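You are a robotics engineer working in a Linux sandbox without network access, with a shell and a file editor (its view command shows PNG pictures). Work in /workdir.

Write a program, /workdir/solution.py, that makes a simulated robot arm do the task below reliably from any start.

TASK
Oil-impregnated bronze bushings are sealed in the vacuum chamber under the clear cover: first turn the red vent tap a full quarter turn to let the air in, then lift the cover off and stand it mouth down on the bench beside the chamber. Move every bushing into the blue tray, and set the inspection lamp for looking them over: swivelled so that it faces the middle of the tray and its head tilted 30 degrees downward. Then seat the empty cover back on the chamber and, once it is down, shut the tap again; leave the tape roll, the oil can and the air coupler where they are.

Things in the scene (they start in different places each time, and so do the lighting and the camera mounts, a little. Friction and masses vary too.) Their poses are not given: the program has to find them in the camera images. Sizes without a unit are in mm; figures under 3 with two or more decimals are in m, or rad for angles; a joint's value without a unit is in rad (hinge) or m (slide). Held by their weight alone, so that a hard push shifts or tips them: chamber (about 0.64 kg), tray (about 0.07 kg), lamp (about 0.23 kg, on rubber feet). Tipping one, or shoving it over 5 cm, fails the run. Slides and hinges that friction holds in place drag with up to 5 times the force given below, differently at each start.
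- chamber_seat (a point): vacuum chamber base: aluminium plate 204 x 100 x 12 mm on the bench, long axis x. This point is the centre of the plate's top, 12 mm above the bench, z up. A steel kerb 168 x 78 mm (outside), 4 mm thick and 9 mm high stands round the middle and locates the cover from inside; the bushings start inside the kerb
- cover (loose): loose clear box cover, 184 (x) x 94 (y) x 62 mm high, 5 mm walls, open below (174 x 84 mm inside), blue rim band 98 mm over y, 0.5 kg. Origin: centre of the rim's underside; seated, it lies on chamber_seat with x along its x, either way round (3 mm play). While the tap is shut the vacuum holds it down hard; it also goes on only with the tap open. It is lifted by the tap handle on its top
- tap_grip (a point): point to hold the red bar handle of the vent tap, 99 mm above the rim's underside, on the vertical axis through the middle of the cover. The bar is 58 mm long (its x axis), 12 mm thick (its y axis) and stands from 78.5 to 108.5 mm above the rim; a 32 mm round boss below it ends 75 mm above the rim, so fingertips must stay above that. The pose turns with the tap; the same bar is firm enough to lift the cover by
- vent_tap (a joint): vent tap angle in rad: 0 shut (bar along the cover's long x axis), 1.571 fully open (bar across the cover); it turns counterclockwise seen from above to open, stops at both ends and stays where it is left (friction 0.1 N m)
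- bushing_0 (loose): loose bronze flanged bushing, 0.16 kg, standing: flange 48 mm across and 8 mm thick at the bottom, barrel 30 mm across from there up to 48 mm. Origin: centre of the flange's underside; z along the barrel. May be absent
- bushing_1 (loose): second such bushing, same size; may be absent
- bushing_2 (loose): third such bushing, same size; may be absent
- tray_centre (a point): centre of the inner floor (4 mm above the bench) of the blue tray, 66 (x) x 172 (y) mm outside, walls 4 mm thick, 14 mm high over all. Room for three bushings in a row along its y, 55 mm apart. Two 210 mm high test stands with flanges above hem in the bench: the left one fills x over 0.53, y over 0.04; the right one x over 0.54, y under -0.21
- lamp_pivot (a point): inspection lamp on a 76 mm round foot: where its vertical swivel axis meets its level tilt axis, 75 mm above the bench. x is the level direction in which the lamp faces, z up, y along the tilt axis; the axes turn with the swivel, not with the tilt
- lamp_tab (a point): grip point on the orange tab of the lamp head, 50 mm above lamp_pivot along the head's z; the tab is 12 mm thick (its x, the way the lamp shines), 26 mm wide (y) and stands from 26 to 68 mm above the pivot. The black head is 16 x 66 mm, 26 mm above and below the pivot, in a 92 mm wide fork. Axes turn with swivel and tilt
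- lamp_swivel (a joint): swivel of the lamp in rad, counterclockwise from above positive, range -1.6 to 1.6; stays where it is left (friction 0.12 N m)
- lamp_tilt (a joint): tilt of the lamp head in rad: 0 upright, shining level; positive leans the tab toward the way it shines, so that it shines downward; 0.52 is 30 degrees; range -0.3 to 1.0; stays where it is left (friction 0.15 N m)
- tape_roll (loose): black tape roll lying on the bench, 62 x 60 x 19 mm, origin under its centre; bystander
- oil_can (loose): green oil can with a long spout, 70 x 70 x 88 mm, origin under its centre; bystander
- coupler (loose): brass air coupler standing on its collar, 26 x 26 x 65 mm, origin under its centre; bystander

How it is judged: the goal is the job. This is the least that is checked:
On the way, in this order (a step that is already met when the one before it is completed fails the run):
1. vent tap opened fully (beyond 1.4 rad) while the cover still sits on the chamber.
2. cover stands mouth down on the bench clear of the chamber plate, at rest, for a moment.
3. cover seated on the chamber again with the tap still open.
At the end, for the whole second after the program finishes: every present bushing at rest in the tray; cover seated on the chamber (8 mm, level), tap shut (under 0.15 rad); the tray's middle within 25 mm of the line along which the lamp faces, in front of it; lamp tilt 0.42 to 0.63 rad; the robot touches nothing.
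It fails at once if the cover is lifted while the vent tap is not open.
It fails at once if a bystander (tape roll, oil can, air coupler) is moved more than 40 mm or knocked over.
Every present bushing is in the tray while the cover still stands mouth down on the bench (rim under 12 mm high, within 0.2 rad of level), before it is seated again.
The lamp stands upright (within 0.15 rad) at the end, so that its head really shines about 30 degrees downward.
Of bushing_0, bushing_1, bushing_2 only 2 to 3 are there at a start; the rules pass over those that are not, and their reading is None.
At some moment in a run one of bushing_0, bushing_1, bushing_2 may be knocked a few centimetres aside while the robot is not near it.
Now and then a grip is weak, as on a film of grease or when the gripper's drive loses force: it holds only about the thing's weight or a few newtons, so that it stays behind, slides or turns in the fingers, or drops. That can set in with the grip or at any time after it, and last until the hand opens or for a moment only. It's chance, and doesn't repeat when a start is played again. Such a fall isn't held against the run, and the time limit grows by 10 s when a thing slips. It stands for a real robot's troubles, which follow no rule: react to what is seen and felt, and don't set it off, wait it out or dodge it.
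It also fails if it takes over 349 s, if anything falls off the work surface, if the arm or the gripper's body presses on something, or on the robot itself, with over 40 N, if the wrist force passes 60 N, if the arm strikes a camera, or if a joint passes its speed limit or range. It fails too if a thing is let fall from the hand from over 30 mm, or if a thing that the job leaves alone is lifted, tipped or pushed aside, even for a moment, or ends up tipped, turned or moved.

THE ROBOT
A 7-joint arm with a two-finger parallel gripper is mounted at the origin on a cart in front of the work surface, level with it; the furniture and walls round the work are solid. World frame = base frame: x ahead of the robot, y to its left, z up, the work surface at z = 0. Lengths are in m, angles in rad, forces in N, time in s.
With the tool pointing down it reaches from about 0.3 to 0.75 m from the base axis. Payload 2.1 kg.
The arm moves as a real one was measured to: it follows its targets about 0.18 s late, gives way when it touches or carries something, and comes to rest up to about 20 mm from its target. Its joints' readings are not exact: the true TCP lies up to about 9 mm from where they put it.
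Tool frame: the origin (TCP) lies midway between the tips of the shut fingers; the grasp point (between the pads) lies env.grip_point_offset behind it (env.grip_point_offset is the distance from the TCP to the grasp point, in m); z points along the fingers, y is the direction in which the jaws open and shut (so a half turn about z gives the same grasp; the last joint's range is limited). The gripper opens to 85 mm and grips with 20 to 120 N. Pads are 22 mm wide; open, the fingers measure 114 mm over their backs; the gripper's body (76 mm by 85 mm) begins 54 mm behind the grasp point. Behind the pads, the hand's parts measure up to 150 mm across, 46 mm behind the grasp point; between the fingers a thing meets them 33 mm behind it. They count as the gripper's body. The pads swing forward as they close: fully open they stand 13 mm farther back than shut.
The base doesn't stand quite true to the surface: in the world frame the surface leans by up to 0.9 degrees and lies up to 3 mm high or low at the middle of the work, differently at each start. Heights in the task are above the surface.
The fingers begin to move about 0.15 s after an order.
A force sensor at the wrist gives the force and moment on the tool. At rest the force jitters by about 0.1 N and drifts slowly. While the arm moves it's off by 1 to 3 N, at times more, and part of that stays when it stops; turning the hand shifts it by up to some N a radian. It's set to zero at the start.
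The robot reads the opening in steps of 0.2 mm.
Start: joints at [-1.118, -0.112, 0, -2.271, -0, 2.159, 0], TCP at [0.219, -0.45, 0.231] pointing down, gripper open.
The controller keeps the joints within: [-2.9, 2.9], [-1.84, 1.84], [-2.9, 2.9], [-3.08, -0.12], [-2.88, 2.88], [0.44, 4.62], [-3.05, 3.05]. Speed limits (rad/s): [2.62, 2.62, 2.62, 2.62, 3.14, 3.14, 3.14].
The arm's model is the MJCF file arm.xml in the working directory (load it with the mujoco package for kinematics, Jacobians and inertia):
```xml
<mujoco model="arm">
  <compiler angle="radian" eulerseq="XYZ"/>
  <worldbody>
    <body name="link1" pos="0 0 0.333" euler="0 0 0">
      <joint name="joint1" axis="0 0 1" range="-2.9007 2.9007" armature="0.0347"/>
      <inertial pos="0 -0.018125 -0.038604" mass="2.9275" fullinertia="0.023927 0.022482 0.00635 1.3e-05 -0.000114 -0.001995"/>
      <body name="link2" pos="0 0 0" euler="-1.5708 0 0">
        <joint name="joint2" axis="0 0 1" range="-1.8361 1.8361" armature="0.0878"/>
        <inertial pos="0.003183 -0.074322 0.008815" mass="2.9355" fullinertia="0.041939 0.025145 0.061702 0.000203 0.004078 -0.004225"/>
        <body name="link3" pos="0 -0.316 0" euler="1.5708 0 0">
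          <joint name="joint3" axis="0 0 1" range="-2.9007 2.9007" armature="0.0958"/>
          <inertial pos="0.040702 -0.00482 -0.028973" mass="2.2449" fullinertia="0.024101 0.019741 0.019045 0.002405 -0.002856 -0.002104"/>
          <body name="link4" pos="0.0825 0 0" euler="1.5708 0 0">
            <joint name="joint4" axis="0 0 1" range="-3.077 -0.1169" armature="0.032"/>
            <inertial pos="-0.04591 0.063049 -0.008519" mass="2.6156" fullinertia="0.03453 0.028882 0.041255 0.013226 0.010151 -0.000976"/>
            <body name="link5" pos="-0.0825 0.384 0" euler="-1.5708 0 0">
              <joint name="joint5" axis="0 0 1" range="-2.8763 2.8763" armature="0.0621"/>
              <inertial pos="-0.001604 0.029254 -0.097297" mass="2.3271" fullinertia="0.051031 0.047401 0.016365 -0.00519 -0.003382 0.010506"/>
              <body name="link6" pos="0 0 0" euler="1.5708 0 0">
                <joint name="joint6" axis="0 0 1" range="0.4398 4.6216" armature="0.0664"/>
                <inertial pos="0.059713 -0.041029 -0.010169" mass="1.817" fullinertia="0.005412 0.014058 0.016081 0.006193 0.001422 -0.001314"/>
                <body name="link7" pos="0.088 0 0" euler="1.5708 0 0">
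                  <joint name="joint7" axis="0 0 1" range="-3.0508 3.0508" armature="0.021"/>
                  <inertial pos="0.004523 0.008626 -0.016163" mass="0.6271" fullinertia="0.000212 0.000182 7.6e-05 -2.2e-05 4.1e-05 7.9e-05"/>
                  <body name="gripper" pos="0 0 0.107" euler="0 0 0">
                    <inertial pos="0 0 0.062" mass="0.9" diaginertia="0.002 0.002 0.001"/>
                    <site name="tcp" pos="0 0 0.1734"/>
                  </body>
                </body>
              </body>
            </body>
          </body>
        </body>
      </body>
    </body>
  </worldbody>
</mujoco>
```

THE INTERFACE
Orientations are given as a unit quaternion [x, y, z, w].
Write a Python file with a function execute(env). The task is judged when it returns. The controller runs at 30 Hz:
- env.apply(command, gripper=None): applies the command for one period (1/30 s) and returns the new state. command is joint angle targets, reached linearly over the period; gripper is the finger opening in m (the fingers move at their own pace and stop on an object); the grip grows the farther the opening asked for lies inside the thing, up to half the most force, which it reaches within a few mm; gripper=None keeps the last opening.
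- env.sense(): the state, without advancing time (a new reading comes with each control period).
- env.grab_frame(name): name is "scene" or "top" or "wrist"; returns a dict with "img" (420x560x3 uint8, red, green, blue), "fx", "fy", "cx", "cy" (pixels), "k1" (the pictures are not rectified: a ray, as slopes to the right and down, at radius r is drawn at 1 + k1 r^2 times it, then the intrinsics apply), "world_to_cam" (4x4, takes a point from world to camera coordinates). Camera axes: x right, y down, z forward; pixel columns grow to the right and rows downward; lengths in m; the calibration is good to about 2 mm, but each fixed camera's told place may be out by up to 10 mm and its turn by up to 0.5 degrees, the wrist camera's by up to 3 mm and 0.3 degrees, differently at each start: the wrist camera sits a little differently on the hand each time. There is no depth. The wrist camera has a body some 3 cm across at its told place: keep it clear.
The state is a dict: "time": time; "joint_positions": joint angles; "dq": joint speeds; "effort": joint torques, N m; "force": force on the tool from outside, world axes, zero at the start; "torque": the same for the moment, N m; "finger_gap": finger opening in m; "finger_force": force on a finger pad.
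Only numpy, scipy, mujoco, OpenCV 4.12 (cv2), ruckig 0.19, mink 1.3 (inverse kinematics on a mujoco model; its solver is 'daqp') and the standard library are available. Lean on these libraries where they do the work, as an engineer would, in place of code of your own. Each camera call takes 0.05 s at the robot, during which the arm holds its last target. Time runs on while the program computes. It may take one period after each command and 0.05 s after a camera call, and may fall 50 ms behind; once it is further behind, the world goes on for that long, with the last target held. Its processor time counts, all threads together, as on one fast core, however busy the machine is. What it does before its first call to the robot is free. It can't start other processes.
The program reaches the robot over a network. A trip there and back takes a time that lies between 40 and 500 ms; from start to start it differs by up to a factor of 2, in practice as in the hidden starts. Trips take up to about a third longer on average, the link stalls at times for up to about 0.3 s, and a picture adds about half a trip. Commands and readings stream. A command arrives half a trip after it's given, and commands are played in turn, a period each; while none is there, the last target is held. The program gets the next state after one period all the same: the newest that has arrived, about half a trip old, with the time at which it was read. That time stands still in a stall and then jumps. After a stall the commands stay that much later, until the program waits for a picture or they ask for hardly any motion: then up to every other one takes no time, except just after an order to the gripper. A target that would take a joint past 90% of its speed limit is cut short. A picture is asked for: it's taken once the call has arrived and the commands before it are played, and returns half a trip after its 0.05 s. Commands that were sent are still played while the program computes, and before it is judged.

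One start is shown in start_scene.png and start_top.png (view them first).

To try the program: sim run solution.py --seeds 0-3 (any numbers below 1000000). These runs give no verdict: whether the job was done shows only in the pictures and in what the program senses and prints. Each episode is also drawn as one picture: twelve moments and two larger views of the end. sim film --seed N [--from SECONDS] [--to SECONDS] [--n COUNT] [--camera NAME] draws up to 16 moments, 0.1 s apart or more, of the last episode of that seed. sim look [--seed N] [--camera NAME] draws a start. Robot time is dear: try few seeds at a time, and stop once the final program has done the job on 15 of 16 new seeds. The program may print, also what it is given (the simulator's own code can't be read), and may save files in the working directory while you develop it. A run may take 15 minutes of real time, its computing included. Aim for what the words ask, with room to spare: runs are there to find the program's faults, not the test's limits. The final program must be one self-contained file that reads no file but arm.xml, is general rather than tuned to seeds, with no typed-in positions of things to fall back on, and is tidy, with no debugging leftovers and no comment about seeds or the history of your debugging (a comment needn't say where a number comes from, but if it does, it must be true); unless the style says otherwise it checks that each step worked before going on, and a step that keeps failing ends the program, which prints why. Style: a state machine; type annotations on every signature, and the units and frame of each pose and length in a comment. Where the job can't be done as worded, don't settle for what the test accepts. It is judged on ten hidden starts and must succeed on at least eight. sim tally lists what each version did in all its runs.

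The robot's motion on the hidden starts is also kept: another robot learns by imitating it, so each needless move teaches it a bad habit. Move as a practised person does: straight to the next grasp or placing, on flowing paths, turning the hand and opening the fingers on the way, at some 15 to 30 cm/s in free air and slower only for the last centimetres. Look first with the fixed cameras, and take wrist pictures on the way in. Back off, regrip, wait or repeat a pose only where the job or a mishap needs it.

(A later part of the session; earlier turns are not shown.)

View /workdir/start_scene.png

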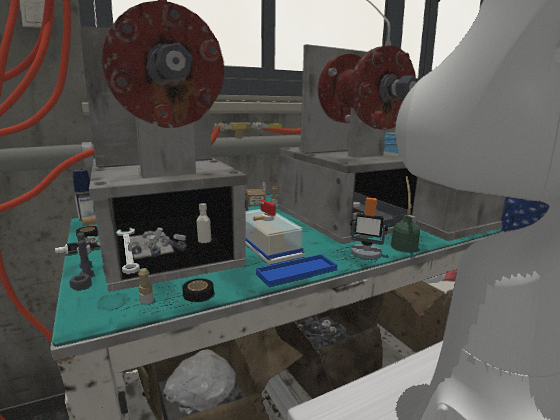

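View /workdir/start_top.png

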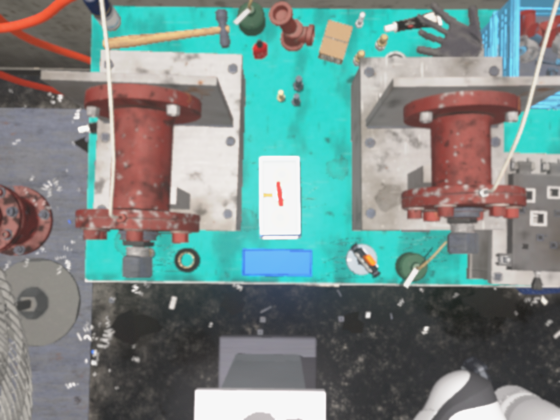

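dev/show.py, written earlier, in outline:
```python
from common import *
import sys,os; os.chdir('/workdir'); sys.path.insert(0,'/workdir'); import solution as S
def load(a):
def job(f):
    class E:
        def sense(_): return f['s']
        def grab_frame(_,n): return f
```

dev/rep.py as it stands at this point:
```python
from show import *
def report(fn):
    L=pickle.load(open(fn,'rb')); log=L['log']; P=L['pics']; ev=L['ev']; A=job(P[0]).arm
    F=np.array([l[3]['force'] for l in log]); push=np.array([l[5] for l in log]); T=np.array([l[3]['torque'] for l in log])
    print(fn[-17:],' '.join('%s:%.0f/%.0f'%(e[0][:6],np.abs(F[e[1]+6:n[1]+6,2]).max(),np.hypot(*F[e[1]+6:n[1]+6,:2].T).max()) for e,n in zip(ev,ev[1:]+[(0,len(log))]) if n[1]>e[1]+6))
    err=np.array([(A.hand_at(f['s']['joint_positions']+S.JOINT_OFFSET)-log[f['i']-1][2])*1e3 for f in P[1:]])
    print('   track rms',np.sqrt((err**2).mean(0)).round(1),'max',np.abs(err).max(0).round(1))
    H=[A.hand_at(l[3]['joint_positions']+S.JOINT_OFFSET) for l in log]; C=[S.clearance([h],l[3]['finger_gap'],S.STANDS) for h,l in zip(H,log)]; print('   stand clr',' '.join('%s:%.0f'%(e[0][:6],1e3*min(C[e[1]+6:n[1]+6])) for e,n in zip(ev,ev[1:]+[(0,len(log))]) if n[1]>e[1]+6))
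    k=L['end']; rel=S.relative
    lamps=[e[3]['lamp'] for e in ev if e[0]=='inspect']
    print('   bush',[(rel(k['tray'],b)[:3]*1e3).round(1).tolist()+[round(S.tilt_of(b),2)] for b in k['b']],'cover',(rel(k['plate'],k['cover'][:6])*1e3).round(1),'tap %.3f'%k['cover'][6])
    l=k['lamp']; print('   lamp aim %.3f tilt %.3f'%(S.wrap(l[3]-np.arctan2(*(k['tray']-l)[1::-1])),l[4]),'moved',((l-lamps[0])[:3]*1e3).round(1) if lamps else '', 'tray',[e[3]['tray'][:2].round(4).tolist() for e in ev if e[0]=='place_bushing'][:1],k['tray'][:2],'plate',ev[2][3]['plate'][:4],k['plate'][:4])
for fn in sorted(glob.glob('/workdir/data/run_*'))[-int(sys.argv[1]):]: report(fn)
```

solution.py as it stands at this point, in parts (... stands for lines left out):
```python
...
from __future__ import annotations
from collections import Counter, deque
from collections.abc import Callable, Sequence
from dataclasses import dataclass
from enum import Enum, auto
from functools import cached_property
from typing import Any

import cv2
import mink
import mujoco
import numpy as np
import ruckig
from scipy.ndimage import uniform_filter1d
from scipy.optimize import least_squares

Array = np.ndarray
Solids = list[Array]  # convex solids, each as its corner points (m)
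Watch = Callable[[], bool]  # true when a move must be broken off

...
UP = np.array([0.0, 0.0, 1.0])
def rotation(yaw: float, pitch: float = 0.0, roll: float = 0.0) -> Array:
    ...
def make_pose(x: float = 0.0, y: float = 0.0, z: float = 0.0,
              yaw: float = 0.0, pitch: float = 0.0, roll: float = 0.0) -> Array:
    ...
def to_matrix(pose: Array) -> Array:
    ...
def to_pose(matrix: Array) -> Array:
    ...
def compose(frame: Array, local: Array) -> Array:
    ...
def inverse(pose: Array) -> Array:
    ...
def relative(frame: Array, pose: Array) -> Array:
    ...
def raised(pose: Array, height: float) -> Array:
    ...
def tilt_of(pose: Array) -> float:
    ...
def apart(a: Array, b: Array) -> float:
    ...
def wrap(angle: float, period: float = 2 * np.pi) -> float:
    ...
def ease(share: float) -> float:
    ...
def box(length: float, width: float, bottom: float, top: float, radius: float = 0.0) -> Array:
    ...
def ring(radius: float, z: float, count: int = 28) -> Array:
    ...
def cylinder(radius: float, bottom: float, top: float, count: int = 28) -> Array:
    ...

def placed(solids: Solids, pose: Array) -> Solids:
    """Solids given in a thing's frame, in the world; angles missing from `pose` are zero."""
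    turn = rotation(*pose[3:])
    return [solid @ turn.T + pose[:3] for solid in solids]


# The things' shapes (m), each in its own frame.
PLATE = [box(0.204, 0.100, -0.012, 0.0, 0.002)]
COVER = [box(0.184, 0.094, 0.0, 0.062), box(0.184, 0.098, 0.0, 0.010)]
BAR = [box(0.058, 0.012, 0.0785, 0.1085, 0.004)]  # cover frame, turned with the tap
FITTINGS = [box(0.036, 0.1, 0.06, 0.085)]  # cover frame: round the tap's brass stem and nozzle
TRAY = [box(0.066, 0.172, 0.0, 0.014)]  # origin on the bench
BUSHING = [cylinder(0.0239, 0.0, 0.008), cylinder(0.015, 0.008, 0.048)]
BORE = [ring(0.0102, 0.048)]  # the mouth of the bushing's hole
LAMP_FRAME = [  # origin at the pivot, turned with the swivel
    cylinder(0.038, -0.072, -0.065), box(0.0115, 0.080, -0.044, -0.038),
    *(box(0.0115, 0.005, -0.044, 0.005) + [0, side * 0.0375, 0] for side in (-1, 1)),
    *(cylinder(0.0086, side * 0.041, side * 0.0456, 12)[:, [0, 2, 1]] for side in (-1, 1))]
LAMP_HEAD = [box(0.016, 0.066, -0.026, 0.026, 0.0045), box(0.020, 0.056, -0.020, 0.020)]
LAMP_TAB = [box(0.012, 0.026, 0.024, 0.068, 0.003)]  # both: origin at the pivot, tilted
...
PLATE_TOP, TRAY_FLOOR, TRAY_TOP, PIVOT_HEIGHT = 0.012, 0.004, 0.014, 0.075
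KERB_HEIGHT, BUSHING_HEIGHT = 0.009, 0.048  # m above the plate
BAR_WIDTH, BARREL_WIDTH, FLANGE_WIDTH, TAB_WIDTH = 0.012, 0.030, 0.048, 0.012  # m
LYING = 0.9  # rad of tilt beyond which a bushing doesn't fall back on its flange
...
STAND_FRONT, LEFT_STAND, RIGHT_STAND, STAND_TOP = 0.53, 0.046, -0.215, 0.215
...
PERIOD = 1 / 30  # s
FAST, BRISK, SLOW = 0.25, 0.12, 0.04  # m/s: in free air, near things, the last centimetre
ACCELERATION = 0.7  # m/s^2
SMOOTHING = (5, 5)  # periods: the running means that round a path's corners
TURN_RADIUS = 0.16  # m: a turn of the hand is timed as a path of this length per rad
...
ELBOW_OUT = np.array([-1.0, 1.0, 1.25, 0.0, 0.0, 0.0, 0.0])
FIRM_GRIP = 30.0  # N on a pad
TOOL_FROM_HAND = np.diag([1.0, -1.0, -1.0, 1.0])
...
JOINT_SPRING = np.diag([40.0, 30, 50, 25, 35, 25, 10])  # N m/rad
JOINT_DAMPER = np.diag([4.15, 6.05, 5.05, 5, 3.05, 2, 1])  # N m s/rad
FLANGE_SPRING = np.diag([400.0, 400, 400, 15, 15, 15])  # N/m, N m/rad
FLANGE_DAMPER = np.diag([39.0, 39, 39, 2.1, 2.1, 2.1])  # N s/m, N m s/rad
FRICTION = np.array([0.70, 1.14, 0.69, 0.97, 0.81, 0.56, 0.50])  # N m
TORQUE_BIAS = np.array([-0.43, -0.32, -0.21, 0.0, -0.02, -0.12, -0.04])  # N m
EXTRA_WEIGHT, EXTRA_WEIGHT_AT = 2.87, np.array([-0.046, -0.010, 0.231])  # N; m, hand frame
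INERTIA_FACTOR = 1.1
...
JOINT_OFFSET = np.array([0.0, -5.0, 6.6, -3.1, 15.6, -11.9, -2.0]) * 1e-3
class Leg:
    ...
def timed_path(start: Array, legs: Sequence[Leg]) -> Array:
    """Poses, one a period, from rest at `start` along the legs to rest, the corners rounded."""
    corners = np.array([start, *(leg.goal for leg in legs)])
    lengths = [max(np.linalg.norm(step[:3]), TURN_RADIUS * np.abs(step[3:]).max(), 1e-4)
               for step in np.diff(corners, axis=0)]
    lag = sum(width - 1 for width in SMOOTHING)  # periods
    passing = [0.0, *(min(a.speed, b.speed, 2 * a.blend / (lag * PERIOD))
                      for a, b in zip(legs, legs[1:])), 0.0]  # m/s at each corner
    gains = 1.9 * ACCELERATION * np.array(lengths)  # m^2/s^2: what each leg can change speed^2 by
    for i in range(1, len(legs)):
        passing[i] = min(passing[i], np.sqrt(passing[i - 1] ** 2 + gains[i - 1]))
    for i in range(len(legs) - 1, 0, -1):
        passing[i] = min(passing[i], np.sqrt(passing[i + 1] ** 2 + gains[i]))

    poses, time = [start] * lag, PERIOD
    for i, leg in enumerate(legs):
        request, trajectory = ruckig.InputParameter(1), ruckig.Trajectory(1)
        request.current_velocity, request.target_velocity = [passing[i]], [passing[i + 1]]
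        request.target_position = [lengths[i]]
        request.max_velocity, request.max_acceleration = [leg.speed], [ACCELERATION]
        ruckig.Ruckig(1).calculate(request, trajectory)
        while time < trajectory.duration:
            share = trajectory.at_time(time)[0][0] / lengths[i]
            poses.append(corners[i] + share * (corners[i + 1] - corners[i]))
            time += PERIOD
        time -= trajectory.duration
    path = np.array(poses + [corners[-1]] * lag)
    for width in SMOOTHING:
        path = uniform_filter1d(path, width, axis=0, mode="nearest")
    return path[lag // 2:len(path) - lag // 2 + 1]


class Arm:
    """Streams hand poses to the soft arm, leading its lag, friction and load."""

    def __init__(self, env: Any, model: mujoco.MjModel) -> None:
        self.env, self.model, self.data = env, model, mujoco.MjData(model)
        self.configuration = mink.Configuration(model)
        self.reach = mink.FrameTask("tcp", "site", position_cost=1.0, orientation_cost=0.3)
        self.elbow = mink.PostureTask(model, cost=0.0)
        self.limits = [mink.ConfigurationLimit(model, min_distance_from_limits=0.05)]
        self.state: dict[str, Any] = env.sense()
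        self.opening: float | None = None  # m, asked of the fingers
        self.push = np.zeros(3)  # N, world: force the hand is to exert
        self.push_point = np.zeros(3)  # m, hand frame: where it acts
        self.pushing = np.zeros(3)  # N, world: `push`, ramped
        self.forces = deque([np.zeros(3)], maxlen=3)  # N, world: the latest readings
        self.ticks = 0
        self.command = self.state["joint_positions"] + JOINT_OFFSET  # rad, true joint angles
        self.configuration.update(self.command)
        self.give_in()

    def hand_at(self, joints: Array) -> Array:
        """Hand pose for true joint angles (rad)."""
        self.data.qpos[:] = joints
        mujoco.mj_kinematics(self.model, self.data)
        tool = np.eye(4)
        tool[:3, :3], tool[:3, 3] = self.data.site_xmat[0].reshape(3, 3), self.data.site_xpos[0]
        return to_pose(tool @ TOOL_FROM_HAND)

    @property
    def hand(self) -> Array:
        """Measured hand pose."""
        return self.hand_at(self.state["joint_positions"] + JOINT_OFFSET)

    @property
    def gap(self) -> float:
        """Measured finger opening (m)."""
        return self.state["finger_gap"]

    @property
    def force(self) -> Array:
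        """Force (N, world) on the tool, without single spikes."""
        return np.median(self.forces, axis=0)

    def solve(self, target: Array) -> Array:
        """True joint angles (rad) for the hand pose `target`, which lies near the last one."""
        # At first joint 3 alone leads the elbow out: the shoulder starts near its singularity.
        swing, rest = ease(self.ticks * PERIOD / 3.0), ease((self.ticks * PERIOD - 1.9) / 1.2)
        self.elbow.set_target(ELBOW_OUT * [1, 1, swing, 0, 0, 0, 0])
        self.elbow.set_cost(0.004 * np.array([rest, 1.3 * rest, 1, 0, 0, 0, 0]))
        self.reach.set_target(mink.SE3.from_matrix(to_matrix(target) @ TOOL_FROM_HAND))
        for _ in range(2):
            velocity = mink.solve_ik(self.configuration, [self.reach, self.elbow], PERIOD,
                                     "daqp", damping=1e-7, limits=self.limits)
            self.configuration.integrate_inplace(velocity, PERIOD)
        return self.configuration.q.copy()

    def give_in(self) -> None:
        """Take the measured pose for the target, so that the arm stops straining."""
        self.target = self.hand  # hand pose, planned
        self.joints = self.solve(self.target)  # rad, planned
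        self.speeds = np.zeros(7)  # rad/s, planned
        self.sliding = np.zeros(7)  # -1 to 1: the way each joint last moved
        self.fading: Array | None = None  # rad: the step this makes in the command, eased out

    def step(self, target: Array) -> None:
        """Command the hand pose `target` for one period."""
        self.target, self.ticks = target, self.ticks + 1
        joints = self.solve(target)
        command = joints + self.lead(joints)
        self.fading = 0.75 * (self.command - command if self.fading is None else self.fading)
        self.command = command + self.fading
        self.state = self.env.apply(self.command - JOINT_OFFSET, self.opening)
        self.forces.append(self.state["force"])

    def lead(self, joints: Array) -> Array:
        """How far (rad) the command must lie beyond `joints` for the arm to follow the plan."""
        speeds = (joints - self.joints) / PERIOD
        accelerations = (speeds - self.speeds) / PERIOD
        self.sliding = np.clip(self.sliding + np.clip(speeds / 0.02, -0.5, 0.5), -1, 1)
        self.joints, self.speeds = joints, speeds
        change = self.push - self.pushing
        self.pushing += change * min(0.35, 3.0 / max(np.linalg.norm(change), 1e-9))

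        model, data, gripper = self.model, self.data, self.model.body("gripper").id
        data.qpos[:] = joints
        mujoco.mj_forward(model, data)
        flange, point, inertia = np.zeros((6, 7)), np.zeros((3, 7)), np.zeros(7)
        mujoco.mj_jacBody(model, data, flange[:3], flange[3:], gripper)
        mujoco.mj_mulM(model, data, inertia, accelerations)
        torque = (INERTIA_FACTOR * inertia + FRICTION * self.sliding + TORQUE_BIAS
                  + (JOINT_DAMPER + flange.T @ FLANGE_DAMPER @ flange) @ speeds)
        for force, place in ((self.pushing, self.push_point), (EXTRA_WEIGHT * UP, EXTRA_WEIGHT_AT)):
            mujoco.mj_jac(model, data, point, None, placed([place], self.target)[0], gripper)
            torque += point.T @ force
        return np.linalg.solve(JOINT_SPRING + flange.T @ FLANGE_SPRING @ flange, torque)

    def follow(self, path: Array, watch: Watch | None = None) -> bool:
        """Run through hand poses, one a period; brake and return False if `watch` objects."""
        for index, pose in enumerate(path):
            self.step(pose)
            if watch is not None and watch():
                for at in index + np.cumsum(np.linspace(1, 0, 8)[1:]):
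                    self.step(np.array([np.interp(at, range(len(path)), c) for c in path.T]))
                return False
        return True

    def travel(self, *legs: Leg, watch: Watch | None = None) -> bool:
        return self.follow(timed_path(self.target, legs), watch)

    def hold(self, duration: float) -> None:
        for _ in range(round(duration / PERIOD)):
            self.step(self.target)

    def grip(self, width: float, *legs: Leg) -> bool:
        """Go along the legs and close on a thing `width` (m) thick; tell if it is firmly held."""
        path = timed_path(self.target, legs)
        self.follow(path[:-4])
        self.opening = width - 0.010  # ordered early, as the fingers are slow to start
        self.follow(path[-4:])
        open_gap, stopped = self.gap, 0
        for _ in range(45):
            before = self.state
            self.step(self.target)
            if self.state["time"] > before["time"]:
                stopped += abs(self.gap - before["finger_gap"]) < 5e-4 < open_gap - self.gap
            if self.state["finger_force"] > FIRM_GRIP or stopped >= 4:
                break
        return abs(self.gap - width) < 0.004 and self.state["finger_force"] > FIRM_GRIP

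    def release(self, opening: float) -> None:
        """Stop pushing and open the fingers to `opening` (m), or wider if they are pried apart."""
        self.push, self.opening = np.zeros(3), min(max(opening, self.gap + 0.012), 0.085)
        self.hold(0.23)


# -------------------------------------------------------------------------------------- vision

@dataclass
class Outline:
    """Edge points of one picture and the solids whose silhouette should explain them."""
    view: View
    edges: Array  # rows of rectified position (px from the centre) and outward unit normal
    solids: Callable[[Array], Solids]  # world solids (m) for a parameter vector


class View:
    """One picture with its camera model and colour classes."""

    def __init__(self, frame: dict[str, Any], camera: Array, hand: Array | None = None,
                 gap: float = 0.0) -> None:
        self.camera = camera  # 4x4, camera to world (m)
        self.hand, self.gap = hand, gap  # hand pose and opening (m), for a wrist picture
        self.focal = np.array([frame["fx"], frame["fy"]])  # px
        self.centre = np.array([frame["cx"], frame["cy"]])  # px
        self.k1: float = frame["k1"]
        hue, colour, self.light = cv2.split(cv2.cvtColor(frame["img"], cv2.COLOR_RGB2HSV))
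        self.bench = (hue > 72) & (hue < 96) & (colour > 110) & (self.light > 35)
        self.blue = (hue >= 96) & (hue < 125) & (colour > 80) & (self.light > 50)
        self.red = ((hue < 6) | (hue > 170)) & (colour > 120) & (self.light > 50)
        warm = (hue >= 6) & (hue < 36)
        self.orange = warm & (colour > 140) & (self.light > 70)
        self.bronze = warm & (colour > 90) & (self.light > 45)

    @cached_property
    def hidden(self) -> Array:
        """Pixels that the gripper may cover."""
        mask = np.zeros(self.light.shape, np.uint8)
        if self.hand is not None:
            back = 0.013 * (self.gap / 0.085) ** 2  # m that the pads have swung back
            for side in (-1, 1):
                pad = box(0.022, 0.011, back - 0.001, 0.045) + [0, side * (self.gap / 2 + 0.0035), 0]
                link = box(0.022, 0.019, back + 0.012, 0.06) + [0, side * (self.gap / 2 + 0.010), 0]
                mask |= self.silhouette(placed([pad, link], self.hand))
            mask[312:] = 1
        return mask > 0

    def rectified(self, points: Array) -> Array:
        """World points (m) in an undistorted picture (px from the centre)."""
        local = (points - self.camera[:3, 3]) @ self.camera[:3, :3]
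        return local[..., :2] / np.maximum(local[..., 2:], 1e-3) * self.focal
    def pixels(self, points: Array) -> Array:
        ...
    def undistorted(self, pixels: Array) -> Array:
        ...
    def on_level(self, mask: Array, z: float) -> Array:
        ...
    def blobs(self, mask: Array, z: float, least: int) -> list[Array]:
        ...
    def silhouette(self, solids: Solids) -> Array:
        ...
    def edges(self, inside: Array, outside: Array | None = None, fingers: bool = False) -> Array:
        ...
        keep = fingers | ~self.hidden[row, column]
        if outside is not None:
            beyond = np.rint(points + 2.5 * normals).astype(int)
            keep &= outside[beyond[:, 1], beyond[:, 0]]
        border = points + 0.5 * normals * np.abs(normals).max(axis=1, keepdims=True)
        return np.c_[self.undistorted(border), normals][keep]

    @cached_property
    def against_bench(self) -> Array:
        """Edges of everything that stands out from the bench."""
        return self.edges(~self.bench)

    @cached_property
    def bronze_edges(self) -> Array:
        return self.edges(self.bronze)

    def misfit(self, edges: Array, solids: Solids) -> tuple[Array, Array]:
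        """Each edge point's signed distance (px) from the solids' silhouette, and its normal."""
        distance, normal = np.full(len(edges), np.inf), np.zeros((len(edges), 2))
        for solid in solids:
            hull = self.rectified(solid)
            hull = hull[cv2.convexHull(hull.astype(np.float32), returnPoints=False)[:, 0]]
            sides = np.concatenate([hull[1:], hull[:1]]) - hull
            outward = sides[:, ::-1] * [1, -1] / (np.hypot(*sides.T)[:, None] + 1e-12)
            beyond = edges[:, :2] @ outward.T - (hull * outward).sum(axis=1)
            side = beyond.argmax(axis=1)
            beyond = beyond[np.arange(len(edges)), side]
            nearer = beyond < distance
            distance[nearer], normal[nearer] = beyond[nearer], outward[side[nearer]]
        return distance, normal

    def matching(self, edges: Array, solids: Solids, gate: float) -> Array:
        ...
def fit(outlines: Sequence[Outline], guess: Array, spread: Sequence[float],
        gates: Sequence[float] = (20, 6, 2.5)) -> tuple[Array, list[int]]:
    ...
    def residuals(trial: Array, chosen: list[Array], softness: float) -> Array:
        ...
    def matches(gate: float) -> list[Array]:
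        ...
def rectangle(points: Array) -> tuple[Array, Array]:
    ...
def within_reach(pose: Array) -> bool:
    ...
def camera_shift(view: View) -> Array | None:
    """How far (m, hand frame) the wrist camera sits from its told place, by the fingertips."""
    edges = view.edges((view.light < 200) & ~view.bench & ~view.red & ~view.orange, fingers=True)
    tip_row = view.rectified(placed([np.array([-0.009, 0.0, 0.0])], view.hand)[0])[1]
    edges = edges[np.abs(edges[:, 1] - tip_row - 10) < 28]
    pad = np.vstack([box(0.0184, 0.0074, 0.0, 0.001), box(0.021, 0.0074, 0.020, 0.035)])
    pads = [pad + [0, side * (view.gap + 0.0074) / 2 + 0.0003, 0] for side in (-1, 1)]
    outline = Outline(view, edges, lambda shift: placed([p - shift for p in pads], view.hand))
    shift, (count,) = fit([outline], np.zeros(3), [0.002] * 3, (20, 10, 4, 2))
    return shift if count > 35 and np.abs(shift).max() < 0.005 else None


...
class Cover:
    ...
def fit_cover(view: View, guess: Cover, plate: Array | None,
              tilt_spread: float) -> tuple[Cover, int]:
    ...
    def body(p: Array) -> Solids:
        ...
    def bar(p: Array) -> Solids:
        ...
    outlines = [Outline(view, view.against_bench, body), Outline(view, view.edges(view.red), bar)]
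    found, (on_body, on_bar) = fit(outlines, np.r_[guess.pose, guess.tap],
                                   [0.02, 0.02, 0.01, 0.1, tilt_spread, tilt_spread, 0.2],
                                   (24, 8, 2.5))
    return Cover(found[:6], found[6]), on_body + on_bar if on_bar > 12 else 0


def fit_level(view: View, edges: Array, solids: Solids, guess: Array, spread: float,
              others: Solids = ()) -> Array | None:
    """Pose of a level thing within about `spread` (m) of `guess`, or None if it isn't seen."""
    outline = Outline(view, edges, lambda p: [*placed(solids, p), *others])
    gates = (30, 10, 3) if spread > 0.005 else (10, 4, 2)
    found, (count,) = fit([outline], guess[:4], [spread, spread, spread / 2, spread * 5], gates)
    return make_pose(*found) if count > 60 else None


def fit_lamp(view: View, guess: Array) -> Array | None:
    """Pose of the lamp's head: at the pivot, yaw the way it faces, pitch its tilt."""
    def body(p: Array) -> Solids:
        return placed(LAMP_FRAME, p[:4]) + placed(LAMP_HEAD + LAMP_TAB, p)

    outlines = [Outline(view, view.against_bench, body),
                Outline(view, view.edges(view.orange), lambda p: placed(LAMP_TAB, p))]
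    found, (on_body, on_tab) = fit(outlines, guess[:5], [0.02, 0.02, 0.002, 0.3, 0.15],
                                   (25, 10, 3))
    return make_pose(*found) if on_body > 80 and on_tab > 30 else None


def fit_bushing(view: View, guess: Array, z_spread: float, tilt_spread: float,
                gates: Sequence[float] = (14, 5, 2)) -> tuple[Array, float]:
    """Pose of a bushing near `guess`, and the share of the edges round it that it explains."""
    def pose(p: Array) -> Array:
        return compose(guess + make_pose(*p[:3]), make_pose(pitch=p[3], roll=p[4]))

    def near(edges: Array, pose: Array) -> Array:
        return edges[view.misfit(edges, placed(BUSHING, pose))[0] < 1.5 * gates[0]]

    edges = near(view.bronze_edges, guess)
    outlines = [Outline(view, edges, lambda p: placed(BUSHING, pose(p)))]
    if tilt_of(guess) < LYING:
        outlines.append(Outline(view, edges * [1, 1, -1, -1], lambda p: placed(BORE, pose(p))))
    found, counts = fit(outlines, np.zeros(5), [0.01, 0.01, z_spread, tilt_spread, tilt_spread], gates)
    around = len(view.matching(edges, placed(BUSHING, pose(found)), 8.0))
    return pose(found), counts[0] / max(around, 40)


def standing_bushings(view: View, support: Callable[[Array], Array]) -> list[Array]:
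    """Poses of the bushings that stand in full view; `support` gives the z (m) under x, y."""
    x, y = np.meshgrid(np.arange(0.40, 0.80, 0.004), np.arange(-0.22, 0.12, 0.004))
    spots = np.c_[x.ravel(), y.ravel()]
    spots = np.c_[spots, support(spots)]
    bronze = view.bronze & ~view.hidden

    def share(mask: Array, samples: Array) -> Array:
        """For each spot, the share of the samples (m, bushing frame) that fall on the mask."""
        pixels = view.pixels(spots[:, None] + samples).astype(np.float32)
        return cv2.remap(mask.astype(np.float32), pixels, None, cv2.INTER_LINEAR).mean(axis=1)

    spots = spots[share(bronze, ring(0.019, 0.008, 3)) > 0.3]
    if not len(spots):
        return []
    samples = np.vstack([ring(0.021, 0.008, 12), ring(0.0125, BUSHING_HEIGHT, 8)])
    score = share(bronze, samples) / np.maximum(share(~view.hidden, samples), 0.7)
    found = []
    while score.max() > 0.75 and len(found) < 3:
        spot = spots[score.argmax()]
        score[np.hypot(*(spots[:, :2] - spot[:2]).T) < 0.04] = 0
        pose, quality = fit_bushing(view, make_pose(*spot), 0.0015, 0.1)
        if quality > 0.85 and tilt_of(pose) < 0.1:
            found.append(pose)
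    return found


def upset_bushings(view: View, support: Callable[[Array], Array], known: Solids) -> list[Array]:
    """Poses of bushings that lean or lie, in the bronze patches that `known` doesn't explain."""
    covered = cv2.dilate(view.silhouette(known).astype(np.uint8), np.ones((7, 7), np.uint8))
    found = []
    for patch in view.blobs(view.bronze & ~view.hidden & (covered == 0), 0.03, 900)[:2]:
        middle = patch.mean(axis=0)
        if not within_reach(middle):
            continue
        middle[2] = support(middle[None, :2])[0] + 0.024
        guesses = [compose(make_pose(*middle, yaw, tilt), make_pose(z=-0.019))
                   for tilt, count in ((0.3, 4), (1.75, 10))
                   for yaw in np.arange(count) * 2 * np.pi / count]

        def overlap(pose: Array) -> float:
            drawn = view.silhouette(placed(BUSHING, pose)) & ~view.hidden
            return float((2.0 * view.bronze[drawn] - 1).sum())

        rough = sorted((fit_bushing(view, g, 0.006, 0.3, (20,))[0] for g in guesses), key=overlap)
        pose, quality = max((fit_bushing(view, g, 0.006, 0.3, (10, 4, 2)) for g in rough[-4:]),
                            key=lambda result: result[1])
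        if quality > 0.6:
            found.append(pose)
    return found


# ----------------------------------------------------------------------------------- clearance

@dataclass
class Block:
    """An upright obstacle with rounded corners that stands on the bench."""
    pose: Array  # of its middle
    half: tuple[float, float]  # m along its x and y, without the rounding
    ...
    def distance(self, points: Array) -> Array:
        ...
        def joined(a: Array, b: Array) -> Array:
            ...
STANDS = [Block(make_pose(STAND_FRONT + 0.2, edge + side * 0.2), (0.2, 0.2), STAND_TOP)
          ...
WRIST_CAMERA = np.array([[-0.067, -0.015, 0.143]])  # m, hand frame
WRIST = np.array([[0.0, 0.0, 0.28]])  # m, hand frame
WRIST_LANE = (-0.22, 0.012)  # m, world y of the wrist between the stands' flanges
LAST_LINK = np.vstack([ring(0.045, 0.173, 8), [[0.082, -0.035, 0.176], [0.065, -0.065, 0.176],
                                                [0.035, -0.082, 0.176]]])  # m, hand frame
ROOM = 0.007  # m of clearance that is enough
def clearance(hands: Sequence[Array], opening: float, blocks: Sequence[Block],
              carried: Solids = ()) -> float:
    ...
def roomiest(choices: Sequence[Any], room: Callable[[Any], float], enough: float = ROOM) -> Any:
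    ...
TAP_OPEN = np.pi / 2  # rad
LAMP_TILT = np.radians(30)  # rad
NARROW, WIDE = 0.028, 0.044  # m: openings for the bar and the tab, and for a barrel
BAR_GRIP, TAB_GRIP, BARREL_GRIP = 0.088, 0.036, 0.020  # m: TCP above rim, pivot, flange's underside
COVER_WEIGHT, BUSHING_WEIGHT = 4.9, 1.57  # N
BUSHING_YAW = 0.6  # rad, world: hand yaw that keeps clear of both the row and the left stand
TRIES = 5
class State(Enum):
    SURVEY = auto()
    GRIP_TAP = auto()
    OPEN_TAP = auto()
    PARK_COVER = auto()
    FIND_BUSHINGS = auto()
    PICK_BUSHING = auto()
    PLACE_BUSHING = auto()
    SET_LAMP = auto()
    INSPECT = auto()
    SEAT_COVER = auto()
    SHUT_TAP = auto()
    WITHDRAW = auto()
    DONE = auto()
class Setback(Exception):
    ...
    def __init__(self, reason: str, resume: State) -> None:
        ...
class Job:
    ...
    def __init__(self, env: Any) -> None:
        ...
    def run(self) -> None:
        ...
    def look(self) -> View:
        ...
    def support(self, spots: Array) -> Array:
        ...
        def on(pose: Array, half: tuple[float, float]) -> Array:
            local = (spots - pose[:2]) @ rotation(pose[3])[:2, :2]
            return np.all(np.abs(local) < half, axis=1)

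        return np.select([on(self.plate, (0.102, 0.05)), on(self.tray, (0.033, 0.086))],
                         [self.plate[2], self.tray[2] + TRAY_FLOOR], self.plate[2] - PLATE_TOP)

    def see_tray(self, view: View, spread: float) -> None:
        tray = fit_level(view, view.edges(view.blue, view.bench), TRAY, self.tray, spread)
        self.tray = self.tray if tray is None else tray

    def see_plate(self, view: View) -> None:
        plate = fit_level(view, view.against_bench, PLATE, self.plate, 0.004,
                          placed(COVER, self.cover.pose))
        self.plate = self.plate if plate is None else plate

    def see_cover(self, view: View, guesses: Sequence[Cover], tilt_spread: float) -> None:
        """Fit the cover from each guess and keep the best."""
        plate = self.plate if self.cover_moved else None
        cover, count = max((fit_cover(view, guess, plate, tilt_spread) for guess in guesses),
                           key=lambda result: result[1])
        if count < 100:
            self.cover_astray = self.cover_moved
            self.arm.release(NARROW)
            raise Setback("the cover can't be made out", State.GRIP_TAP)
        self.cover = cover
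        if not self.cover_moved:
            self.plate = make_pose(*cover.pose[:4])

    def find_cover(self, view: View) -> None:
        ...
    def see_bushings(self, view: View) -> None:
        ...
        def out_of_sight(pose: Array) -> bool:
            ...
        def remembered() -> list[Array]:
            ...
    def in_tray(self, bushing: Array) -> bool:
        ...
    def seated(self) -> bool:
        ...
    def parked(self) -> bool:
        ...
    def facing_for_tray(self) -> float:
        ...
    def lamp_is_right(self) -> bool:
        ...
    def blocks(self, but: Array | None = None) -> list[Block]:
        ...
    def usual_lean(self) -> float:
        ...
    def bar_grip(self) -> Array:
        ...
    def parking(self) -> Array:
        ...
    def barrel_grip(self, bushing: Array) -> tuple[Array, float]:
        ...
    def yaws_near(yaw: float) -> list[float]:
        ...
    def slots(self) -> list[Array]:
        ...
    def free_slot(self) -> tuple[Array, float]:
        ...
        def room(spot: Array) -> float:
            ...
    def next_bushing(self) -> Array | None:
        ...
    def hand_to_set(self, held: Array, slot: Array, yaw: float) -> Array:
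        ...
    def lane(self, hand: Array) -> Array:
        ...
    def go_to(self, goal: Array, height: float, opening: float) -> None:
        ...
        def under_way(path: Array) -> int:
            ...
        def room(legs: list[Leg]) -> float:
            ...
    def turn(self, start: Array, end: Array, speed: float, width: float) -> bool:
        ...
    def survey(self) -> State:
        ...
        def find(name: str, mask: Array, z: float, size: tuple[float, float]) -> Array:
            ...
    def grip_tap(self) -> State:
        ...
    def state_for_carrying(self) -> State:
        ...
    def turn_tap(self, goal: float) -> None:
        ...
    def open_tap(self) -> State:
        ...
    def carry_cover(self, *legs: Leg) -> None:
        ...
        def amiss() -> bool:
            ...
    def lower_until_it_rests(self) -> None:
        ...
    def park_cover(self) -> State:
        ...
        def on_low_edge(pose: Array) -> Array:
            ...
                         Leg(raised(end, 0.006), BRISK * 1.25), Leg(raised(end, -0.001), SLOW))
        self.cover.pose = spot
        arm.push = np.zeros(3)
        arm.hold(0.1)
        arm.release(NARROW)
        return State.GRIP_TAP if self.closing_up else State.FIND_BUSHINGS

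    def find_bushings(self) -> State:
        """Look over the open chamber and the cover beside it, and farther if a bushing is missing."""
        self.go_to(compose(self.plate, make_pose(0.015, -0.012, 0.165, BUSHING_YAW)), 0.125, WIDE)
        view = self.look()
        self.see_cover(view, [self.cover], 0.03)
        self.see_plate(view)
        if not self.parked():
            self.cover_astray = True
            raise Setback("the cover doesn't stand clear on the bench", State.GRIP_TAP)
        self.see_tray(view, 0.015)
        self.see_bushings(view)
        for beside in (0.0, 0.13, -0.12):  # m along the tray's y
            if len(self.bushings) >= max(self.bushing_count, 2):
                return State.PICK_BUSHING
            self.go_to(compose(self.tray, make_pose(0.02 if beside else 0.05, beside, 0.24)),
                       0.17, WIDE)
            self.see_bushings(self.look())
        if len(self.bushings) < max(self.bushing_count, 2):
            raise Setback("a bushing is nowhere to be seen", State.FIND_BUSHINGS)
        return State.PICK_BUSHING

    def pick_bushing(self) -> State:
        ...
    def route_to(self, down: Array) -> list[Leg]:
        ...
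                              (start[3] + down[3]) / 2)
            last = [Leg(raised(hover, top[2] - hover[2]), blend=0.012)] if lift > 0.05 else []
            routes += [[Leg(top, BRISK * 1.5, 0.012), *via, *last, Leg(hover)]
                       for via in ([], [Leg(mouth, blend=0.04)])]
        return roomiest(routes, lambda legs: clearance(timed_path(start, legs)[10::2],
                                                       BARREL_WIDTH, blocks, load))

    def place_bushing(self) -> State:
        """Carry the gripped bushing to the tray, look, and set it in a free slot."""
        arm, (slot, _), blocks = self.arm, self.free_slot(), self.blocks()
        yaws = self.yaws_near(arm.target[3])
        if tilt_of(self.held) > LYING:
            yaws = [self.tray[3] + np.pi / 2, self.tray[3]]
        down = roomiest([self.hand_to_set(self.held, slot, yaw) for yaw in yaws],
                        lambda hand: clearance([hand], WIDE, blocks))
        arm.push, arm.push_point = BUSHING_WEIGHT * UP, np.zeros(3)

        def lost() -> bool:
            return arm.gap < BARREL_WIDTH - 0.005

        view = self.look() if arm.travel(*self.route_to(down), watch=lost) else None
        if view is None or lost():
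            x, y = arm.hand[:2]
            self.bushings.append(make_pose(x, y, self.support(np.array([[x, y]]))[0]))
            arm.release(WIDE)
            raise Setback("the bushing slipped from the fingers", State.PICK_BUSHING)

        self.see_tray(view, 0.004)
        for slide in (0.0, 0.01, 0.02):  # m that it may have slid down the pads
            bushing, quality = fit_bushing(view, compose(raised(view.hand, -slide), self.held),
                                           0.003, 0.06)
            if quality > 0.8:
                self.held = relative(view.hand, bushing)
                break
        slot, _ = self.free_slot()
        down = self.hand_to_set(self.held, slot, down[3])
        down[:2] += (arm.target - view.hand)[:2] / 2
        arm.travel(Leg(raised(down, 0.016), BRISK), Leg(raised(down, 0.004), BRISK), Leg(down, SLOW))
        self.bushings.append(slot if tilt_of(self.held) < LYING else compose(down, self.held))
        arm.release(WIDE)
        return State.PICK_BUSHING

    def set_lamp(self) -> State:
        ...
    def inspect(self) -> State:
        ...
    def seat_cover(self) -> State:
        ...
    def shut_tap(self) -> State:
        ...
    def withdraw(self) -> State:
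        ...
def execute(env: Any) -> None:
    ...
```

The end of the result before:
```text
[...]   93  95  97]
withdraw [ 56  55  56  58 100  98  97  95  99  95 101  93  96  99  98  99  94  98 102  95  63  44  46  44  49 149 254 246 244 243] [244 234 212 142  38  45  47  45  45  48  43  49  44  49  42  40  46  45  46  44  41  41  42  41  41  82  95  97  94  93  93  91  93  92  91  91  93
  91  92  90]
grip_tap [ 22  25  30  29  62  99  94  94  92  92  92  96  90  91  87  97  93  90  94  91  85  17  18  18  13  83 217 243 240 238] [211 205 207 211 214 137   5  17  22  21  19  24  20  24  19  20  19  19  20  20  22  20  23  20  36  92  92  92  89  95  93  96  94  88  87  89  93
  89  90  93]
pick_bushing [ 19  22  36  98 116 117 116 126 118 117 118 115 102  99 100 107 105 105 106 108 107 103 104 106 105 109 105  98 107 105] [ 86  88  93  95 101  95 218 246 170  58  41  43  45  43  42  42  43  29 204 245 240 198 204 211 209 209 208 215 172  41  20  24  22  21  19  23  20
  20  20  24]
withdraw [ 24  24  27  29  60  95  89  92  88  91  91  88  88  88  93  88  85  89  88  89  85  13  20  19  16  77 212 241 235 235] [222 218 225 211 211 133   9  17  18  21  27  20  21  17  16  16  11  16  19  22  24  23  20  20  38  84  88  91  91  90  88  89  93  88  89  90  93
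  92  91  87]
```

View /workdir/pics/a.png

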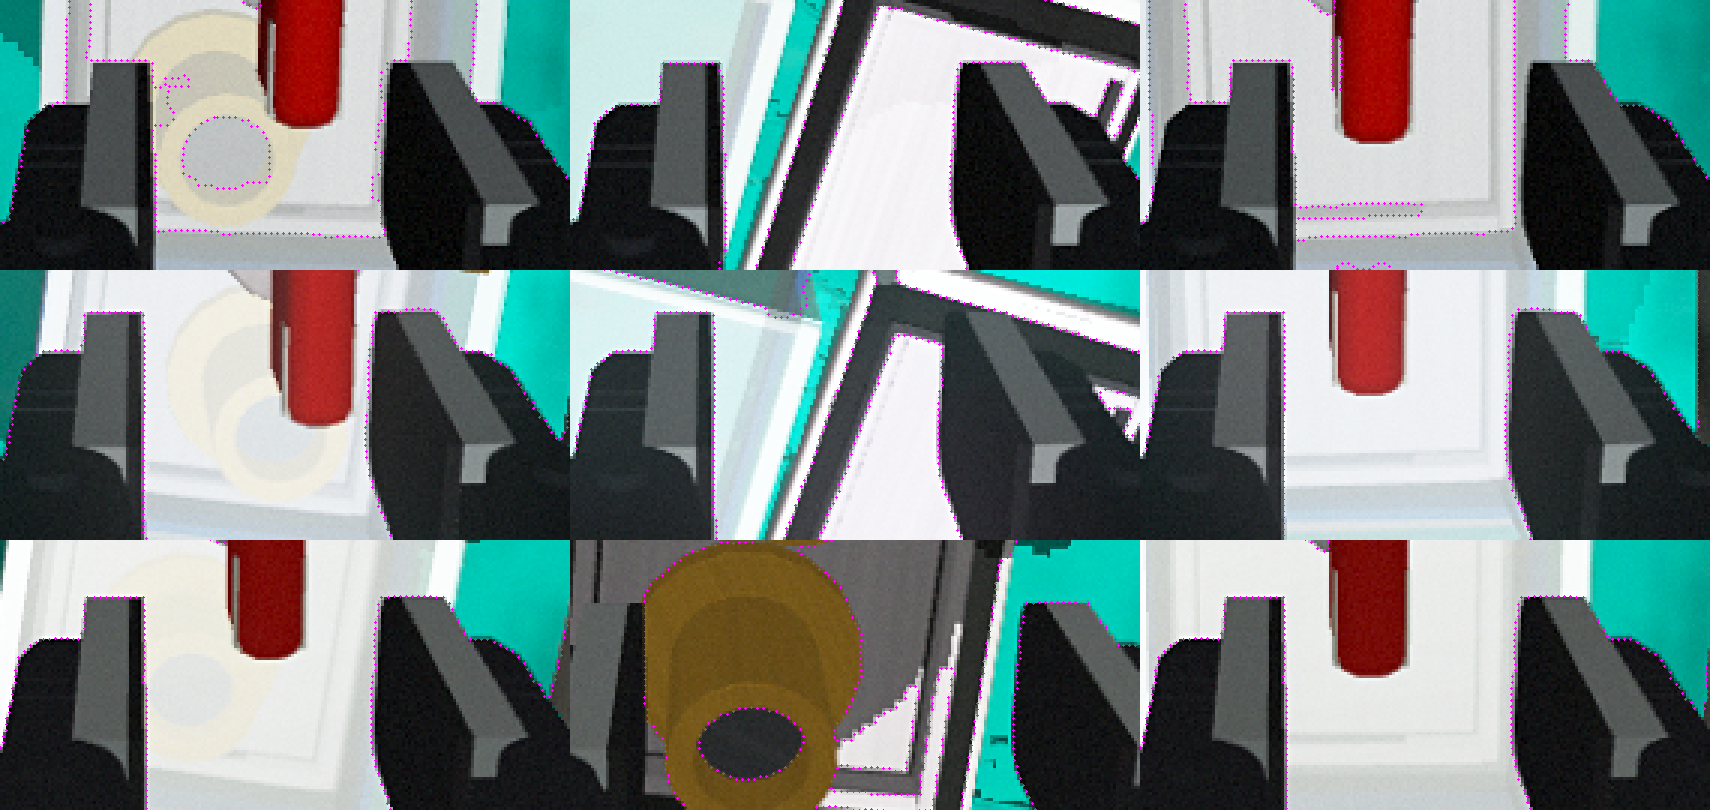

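```bash
cd /workdir; cp solution.py dev/sol_v3.py; cat > dev/edit1.py <<'E'
import re
s=open('/workdir/solution.py').read()
def rep(a,b):
    global s
    assert s.count(a)==1,(s.count(a),a); s=s.replace(a,b)
def between(a,b,new):
    global s
    i=s.index(a); k=s.index(b,i); s=s[:i]+new+s[k:]

rep('''    edges = view.edges((view.light < 200) & ~view.bench & ~view.red & ~view.orange, fingers=True)
''','''    halfway = np.percentile(view.light[250:310, 250:410], 75) / 2 + 45  # between pad and cover
    edges = view.edges((view.light < halfway) & ~view.bench & ~view.red, fingers=True)
''')
between('def fit_level(','def fit_lamp(','''def fit_plate(view: View, guess: Array, cover: Array) -> Array | None:
    """Pose of the open chamber's seat, near `guess`, beside the cover at the pose `cover`."""
    beside = placed(COVER, cover)
    outline = Outline(view, view.against_bench, lambda p: placed(PLATE, p) + beside)
    found, (count,) = fit([outline], guess[:4], [0.004, 0.004, 0.002, 0.02], (10, 4, 2))
    return make_pose(*found) if count > 60 else None


def fit_tray(view: View, guess: Array, cover: Array) -> Array | None:
    """Pose of the tray's underside, which a knock may have moved some way from `guess`."""
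    edges = view.edges(view.blue, view.bench)
    edges = edges[view.misfit(edges, placed(COVER, cover))[0] > 8]
    edges = edges[view.misfit(edges, placed(TRAY, guess))[0] < 110]
    outline, best, most = Outline(view, edges, lambda p: placed(TRAY, p)), None, 40
    for x, y in ((0, 0), (0, 0.028), (0, -0.028), (0.022, 0), (-0.022, 0),
                 (0.02, 0.025), (0.02, -0.025), (-0.02, 0.025), (-0.02, -0.025)):
        found, (count,) = fit([outline], guess[:4] + [x, y, 0, 0], [0.01, 0.01, 0.0005, 0.05],
                              (40, 12, 3))
        if count > 1.04 * most:
            best, most = make_pose(*found), count
        if most > 0.93 * len(edges):
            break
    return best


''')
between('def fit_bushing(','def standing_bushings(','''def fit_bushing(view: View, guess: Array, z_spread: float, tilt_spread: float,
                gates: Sequence[float] = (14, 5, 2)) -> tuple[Array, float]:
    """Pose of a bushing near `guess`, and the share of the edges round it that it explains."""
    def pose(p: Array) -> Array:
        return compose(guess + make_pose(*p[:3]), make_pose(pitch=p[3], roll=p[4]))

    edges = view.bronze_edges
    edges = edges[view.misfit(edges, placed(BUSHING, guess))[0] < 1.5 * gates[0]]
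    outlines = [Outline(view, edges, lambda p: placed(BUSHING, pose(p)))]
    if tilt_of(guess) < LYING:
        outlines.append(Outline(view, edges * [1, 1, -1, -1], lambda p: placed(BORE, pose(p))))
    spread = [0.01, 0.01, z_spread, tilt_spread, tilt_spread]
    found, counts = fit(outlines, np.zeros(5), spread, gates)
    around = len(view.matching(edges, placed(BUSHING, pose(found)), 8.0))
    return pose(found), counts[0] / max(around, 40)


def best_bushing(view: View, guesses: Sequence[Array]) -> Array | None:
    """The bushing pose, fitted from rough guesses, that best fills and outlines a bronze patch."""
    def merit(pose: Array) -> float:
        solids = placed(BUSHING, pose)
        spill = view.silhouette(solids) & ~view.bronze_filled & ~view.hidden
        on_bore = view.matching(view.bronze_edges * [1, 1, -1, -1], placed(BORE, pose), 2.0)
        return len(view.matching(view.bronze_edges, solids, 2.0)) + len(on_bore) - spill.sum() / 15

    rough = sorted((fit_bushing(view, g, 0.002, 0.2, (22,))[0] for g in guesses), key=merit)
    fits = [fit_bushing(view, g, 0.002, 0.2, (10, 4, 2)) for g in rough[-4:]]
    pose, quality = max(fits, key=lambda result: merit(result[0]))
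    return pose if quality > 0.7 and merit(pose) > 35 else None


''')
rep('''    def misfit(self, edges''','''    @cached_property
    def bronze_filled(self) -> Array:
        """The bronze pixels and the holes among them."""
        return binary_fill_holes(self.bronze | self.hidden)

    def hide(self, solids: Solids) -> None:
        """Leave what the world solids (m) cover out of all later searches for bushings."""
        margin = np.ones((7, 7), np.uint8)
        self.hidden = self.hidden | (cv2.dilate(self.silhouette(solids).view(np.uint8), margin) > 0)
        self.bronze_edges = self.edges(self.bronze)

    def misfit(self, edges''')
rep('import uniform_filter1d','import binary_fill_holes, uniform_filter1d')
between('def upset_bushings(','# ----------------------------------------------------------------------------------- clearance','''def upset_bushing(view: View, support: Callable[[Array], Array]) -> Array | None:
    """Pose of a bushing that leans on something or lies, in the largest bronze patch in sight."""
    patches = [patch.mean(axis=0) for patch in view.blobs(view.bronze & ~view.hidden, 0.03, 900)]
    middle = next((patch for patch in patches if within_reach(patch)), None)  # m, world
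    if middle is None:
        return None
    floor, guesses = support(middle[None, :2])[0], []
    for tilt, count in ((0.3, 6), (1.78, 10)):
        for yaw in np.arange(count) * 2 * np.pi / count:
            pose = compose(make_pose(*middle, yaw, tilt), make_pose(z=-0.019))
            guesses.append(raised(pose, floor - lowest(BUSHING, pose)))
    pose = best_bushing(view, guesses)
    return None if pose is None or 0.8 < tilt_of(pose) < 1.3 or tilt_of(pose) > 2.1 else pose


''')
rep('''# The things' shapes''','''def lowest(solids: Solids, pose: Array) -> float:
    """World z (m) of the lowest point of a thing's solids at `pose`."""
    return float(np.vstack(placed(solids, pose))[:, 2].min())


# The things' shapes''')
between('    def see_tray(','    def see_cover(','''    def see_tray(self, view: View) -> bool:
        """Fit the tray, and move the bushings in it along; tell if it was made out."""
        tray = fit_tray(view, self.tray, self.cover.pose)
        if tray is not None:
            self.bushings = [compose(tray, relative(self.tray, b)) if self.in_tray(b) else b
                             for b in self.bushings]
            self.tray = tray
        return tray is not None

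    def see_plate(self, view: View) -> None:
        plate = fit_plate(view, self.plate, self.cover.pose)
        self.plate = self.plate if plate is None else plate

''')
open('/workdir/solution.py','w').write(s)
E
python dev/edit1.py; cd dev; cat > w3.py <<'E'
from show import *
import time
fs=sorted(glob.glob('/workdir/data/run_*')); rng=np.random.default_rng(0)
for fn in fs[2:]:
    L=pickle.load(open(fn,'rb')); print(fn[-17:], 'top',L['ev'][1][3]['tray'][:4],'corrected',(L['ev'][1][3]['tray']+L['ev'][2][3]['plate']-L['ev'][1][3]['plate'])[:3])
    for n,f in enumerate(L['pics']):
        if f['st'] not in('place_bushing','inspect','find_bushings'): continue
        j=job(f); v=j.look(); g=j.tray.copy(); g[2]=j.plate[2]-.012
        t=time.process_time(); r=S.fit_tray(v,g,j.cover.pose); t=time.process_time()-t
        bad=0
        if r is not None:
          for k in range(8):
            q=S.fit_tray(v,r+S.make_pose(*rng.uniform(-.025,.025,2)*[1,1.4],0,rng.uniform(-.2,.2)),j.cover.pose); bad+=q is None or S.apart(q,r)>.002
        print('  ',n,f['st'][:7],None if r is None else r[:4],'%.0f ms'%(t*1e3),'bad',bad)
E
python w3.py
```

```text
1799220999062.pkl top [ 0.4737 -0.0442  0.      0.049 ] corrected [ 0.4677 -0.0444 -0.0006]
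   3 find_bu [ 0.4663 -0.0449 -0.0002  0.0497] 13 ms bad 0
   4 place_b [ 0.4667 -0.0459 -0.0013  0.0457] 11 ms bad 0
   6 place_b [ 0.4669 -0.0463 -0.0008  0.0457] 11 ms bad 0
   8 inspect [ 0.4668 -0.0455 -0.      0.0474] 10 ms bad 0
1799221011711.pkl top [ 0.4611 -0.0799  0.      0.0085] corrected [ 0.4631 -0.0722 -0.0006]
   3 find_bu [ 0.4634 -0.073  -0.0003  0.0089] 11 ms bad 0
   4 place_b [ 0.4623 -0.0719 -0.0028  0.0088] 11 ms bad 0
   6 place_b [ 0.4623 -0.0724 -0.0009  0.0074] 12 ms bad 0
   8 place_b [ 0.4625 -0.0721 -0.0018  0.0075] 11 ms bad 0
   10 inspect [ 0.4602 -0.0675 -0.0007  0.0028] 12 ms bad 0
1799221157891.pkl top [ 0.4563 -0.0218  0.      0.0261] corrected [ 0.4631 -0.0348 -0.0015]
   3 find_bu [ 0.4632 -0.0344 -0.0016  0.0273] 26 ms bad 0
   4 place_b [ 0.4641 -0.0356  0.0006  0.0282] 14 ms bad 0
   6 place_b [ 0.4634 -0.0356 -0.      0.0404] 82 ms bad 0
   8 inspect [ 0.4623 -0.0354  0.      0.03  ] 12 ms bad 0
1799221233769.pkl top [ 0.4568 -0.0765  0.     -0.007 ] corrected [ 0.4648 -0.078   0.0022]
   3 find_bu None 12 ms bad 0
   4 place_b [ 0.4648 -0.0804  0.0043  0.0017] 12 ms bad 0
   6 place_b [ 0.4642 -0.0803  0.0042  0.0083] 12 ms bad 0
   8 inspect [ 0.4638 -0.0801  0.0043  0.0007] 11 ms bad 0
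1799221234181.pkl top [ 0.4673 -0.0866  0.      0.0137] corrected [ 0.4667 -0.0837  0.0014]
   3 find_bu [ 0.4647 -0.0846  0.0012  0.0062] 11 ms bad 2
   4 place_b [ 0.4642 -0.0842 -0.0002  0.0013] 11 ms bad 0
   6 place_b [ 0.4641 -0.0846  0.001  -0.    ] 11 ms bad 0
   8 inspect [ 0.4552 -0.0881  0.0017  0.1417] 11 ms bad 0
1799221243027.pkl top [ 0.4654 -0.0839  0.      0.036 ] corrected [ 0.4686 -0.081  -0.0007]
   3 find_bu None 10 ms bad 0
   4 place_b [ 0.4656 -0.0835 -0.0011  0.0395] 10 ms bad 0
   6 place_b [ 0.4658 -0.084  -0.0005  0.0385] 7 ms bad 0
   8 place_b [ 0.4654 -0.0841 -0.0007  0.0402] 7 ms bad 0
   10 inspect [ 0.4661 -0.0833  0.0004  0.0402] 7 ms bad 0
1799221299147.pkl top [ 0.4615 -0.0656  0.      0.022 ] corrected [ 0.4624 -0.0606  0.0038]
   3 find_bu [ 0.4619 -0.0593  0.0038  0.0063] 7 ms bad 0
   4 place_b [ 0.462  -0.0614  0.0014  0.005 ] 11 ms bad 0
   6 place_b [ 0.4665 -0.0336  0.0008 -0.0648] 19 ms bad 0
   8 place_b [ 0.4658 -0.0345  0.0015 -0.0718] 14 ms bad 0
   10 inspect [ 0.4661 -0.0342  0.0013 -0.0737] 8 ms bad 0
   13 place_b [ 0.4659 -0.0343  0.0015 -0.0729] 13 ms bad 0
   15 inspect [ 0.4661 -0.0341  0.0012 -0.0736] 8 ms bad 0
   18 inspect [ 0.4661 -0.0342  0.0012 -0.0731] 8 ms bad 0
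   20 place_b [ 0.4662 -0.0353  0.0008 -0.0596] 11 ms bad 0
   22 inspect [ 0.4664 -0.0356  0.0013 -0.0572] 8 ms bad 0
1799221307957.pkl top [ 0.4614 -0.0923  0.     -0.03  ] corrected [ 0.4618 -0.0867 -0.0012]
   3 find_bu [ 0.4612 -0.0859 -0.0002 -0.0168] 8 ms bad 0
   4 place_b [ 0.4623 -0.0873 -0.0002 -0.0163] 8 ms bad 0
   6 place_b [ 0.4626 -0.0872  0.0001 -0.0168] 7 ms bad 0
   8 place_b [ 0.4624 -0.0875  0.0001 -0.0165] 7 ms bad 0
   10 inspect [ 0.4625 -0.0865  0.0002 -0.0166] 8 ms bad 0
```

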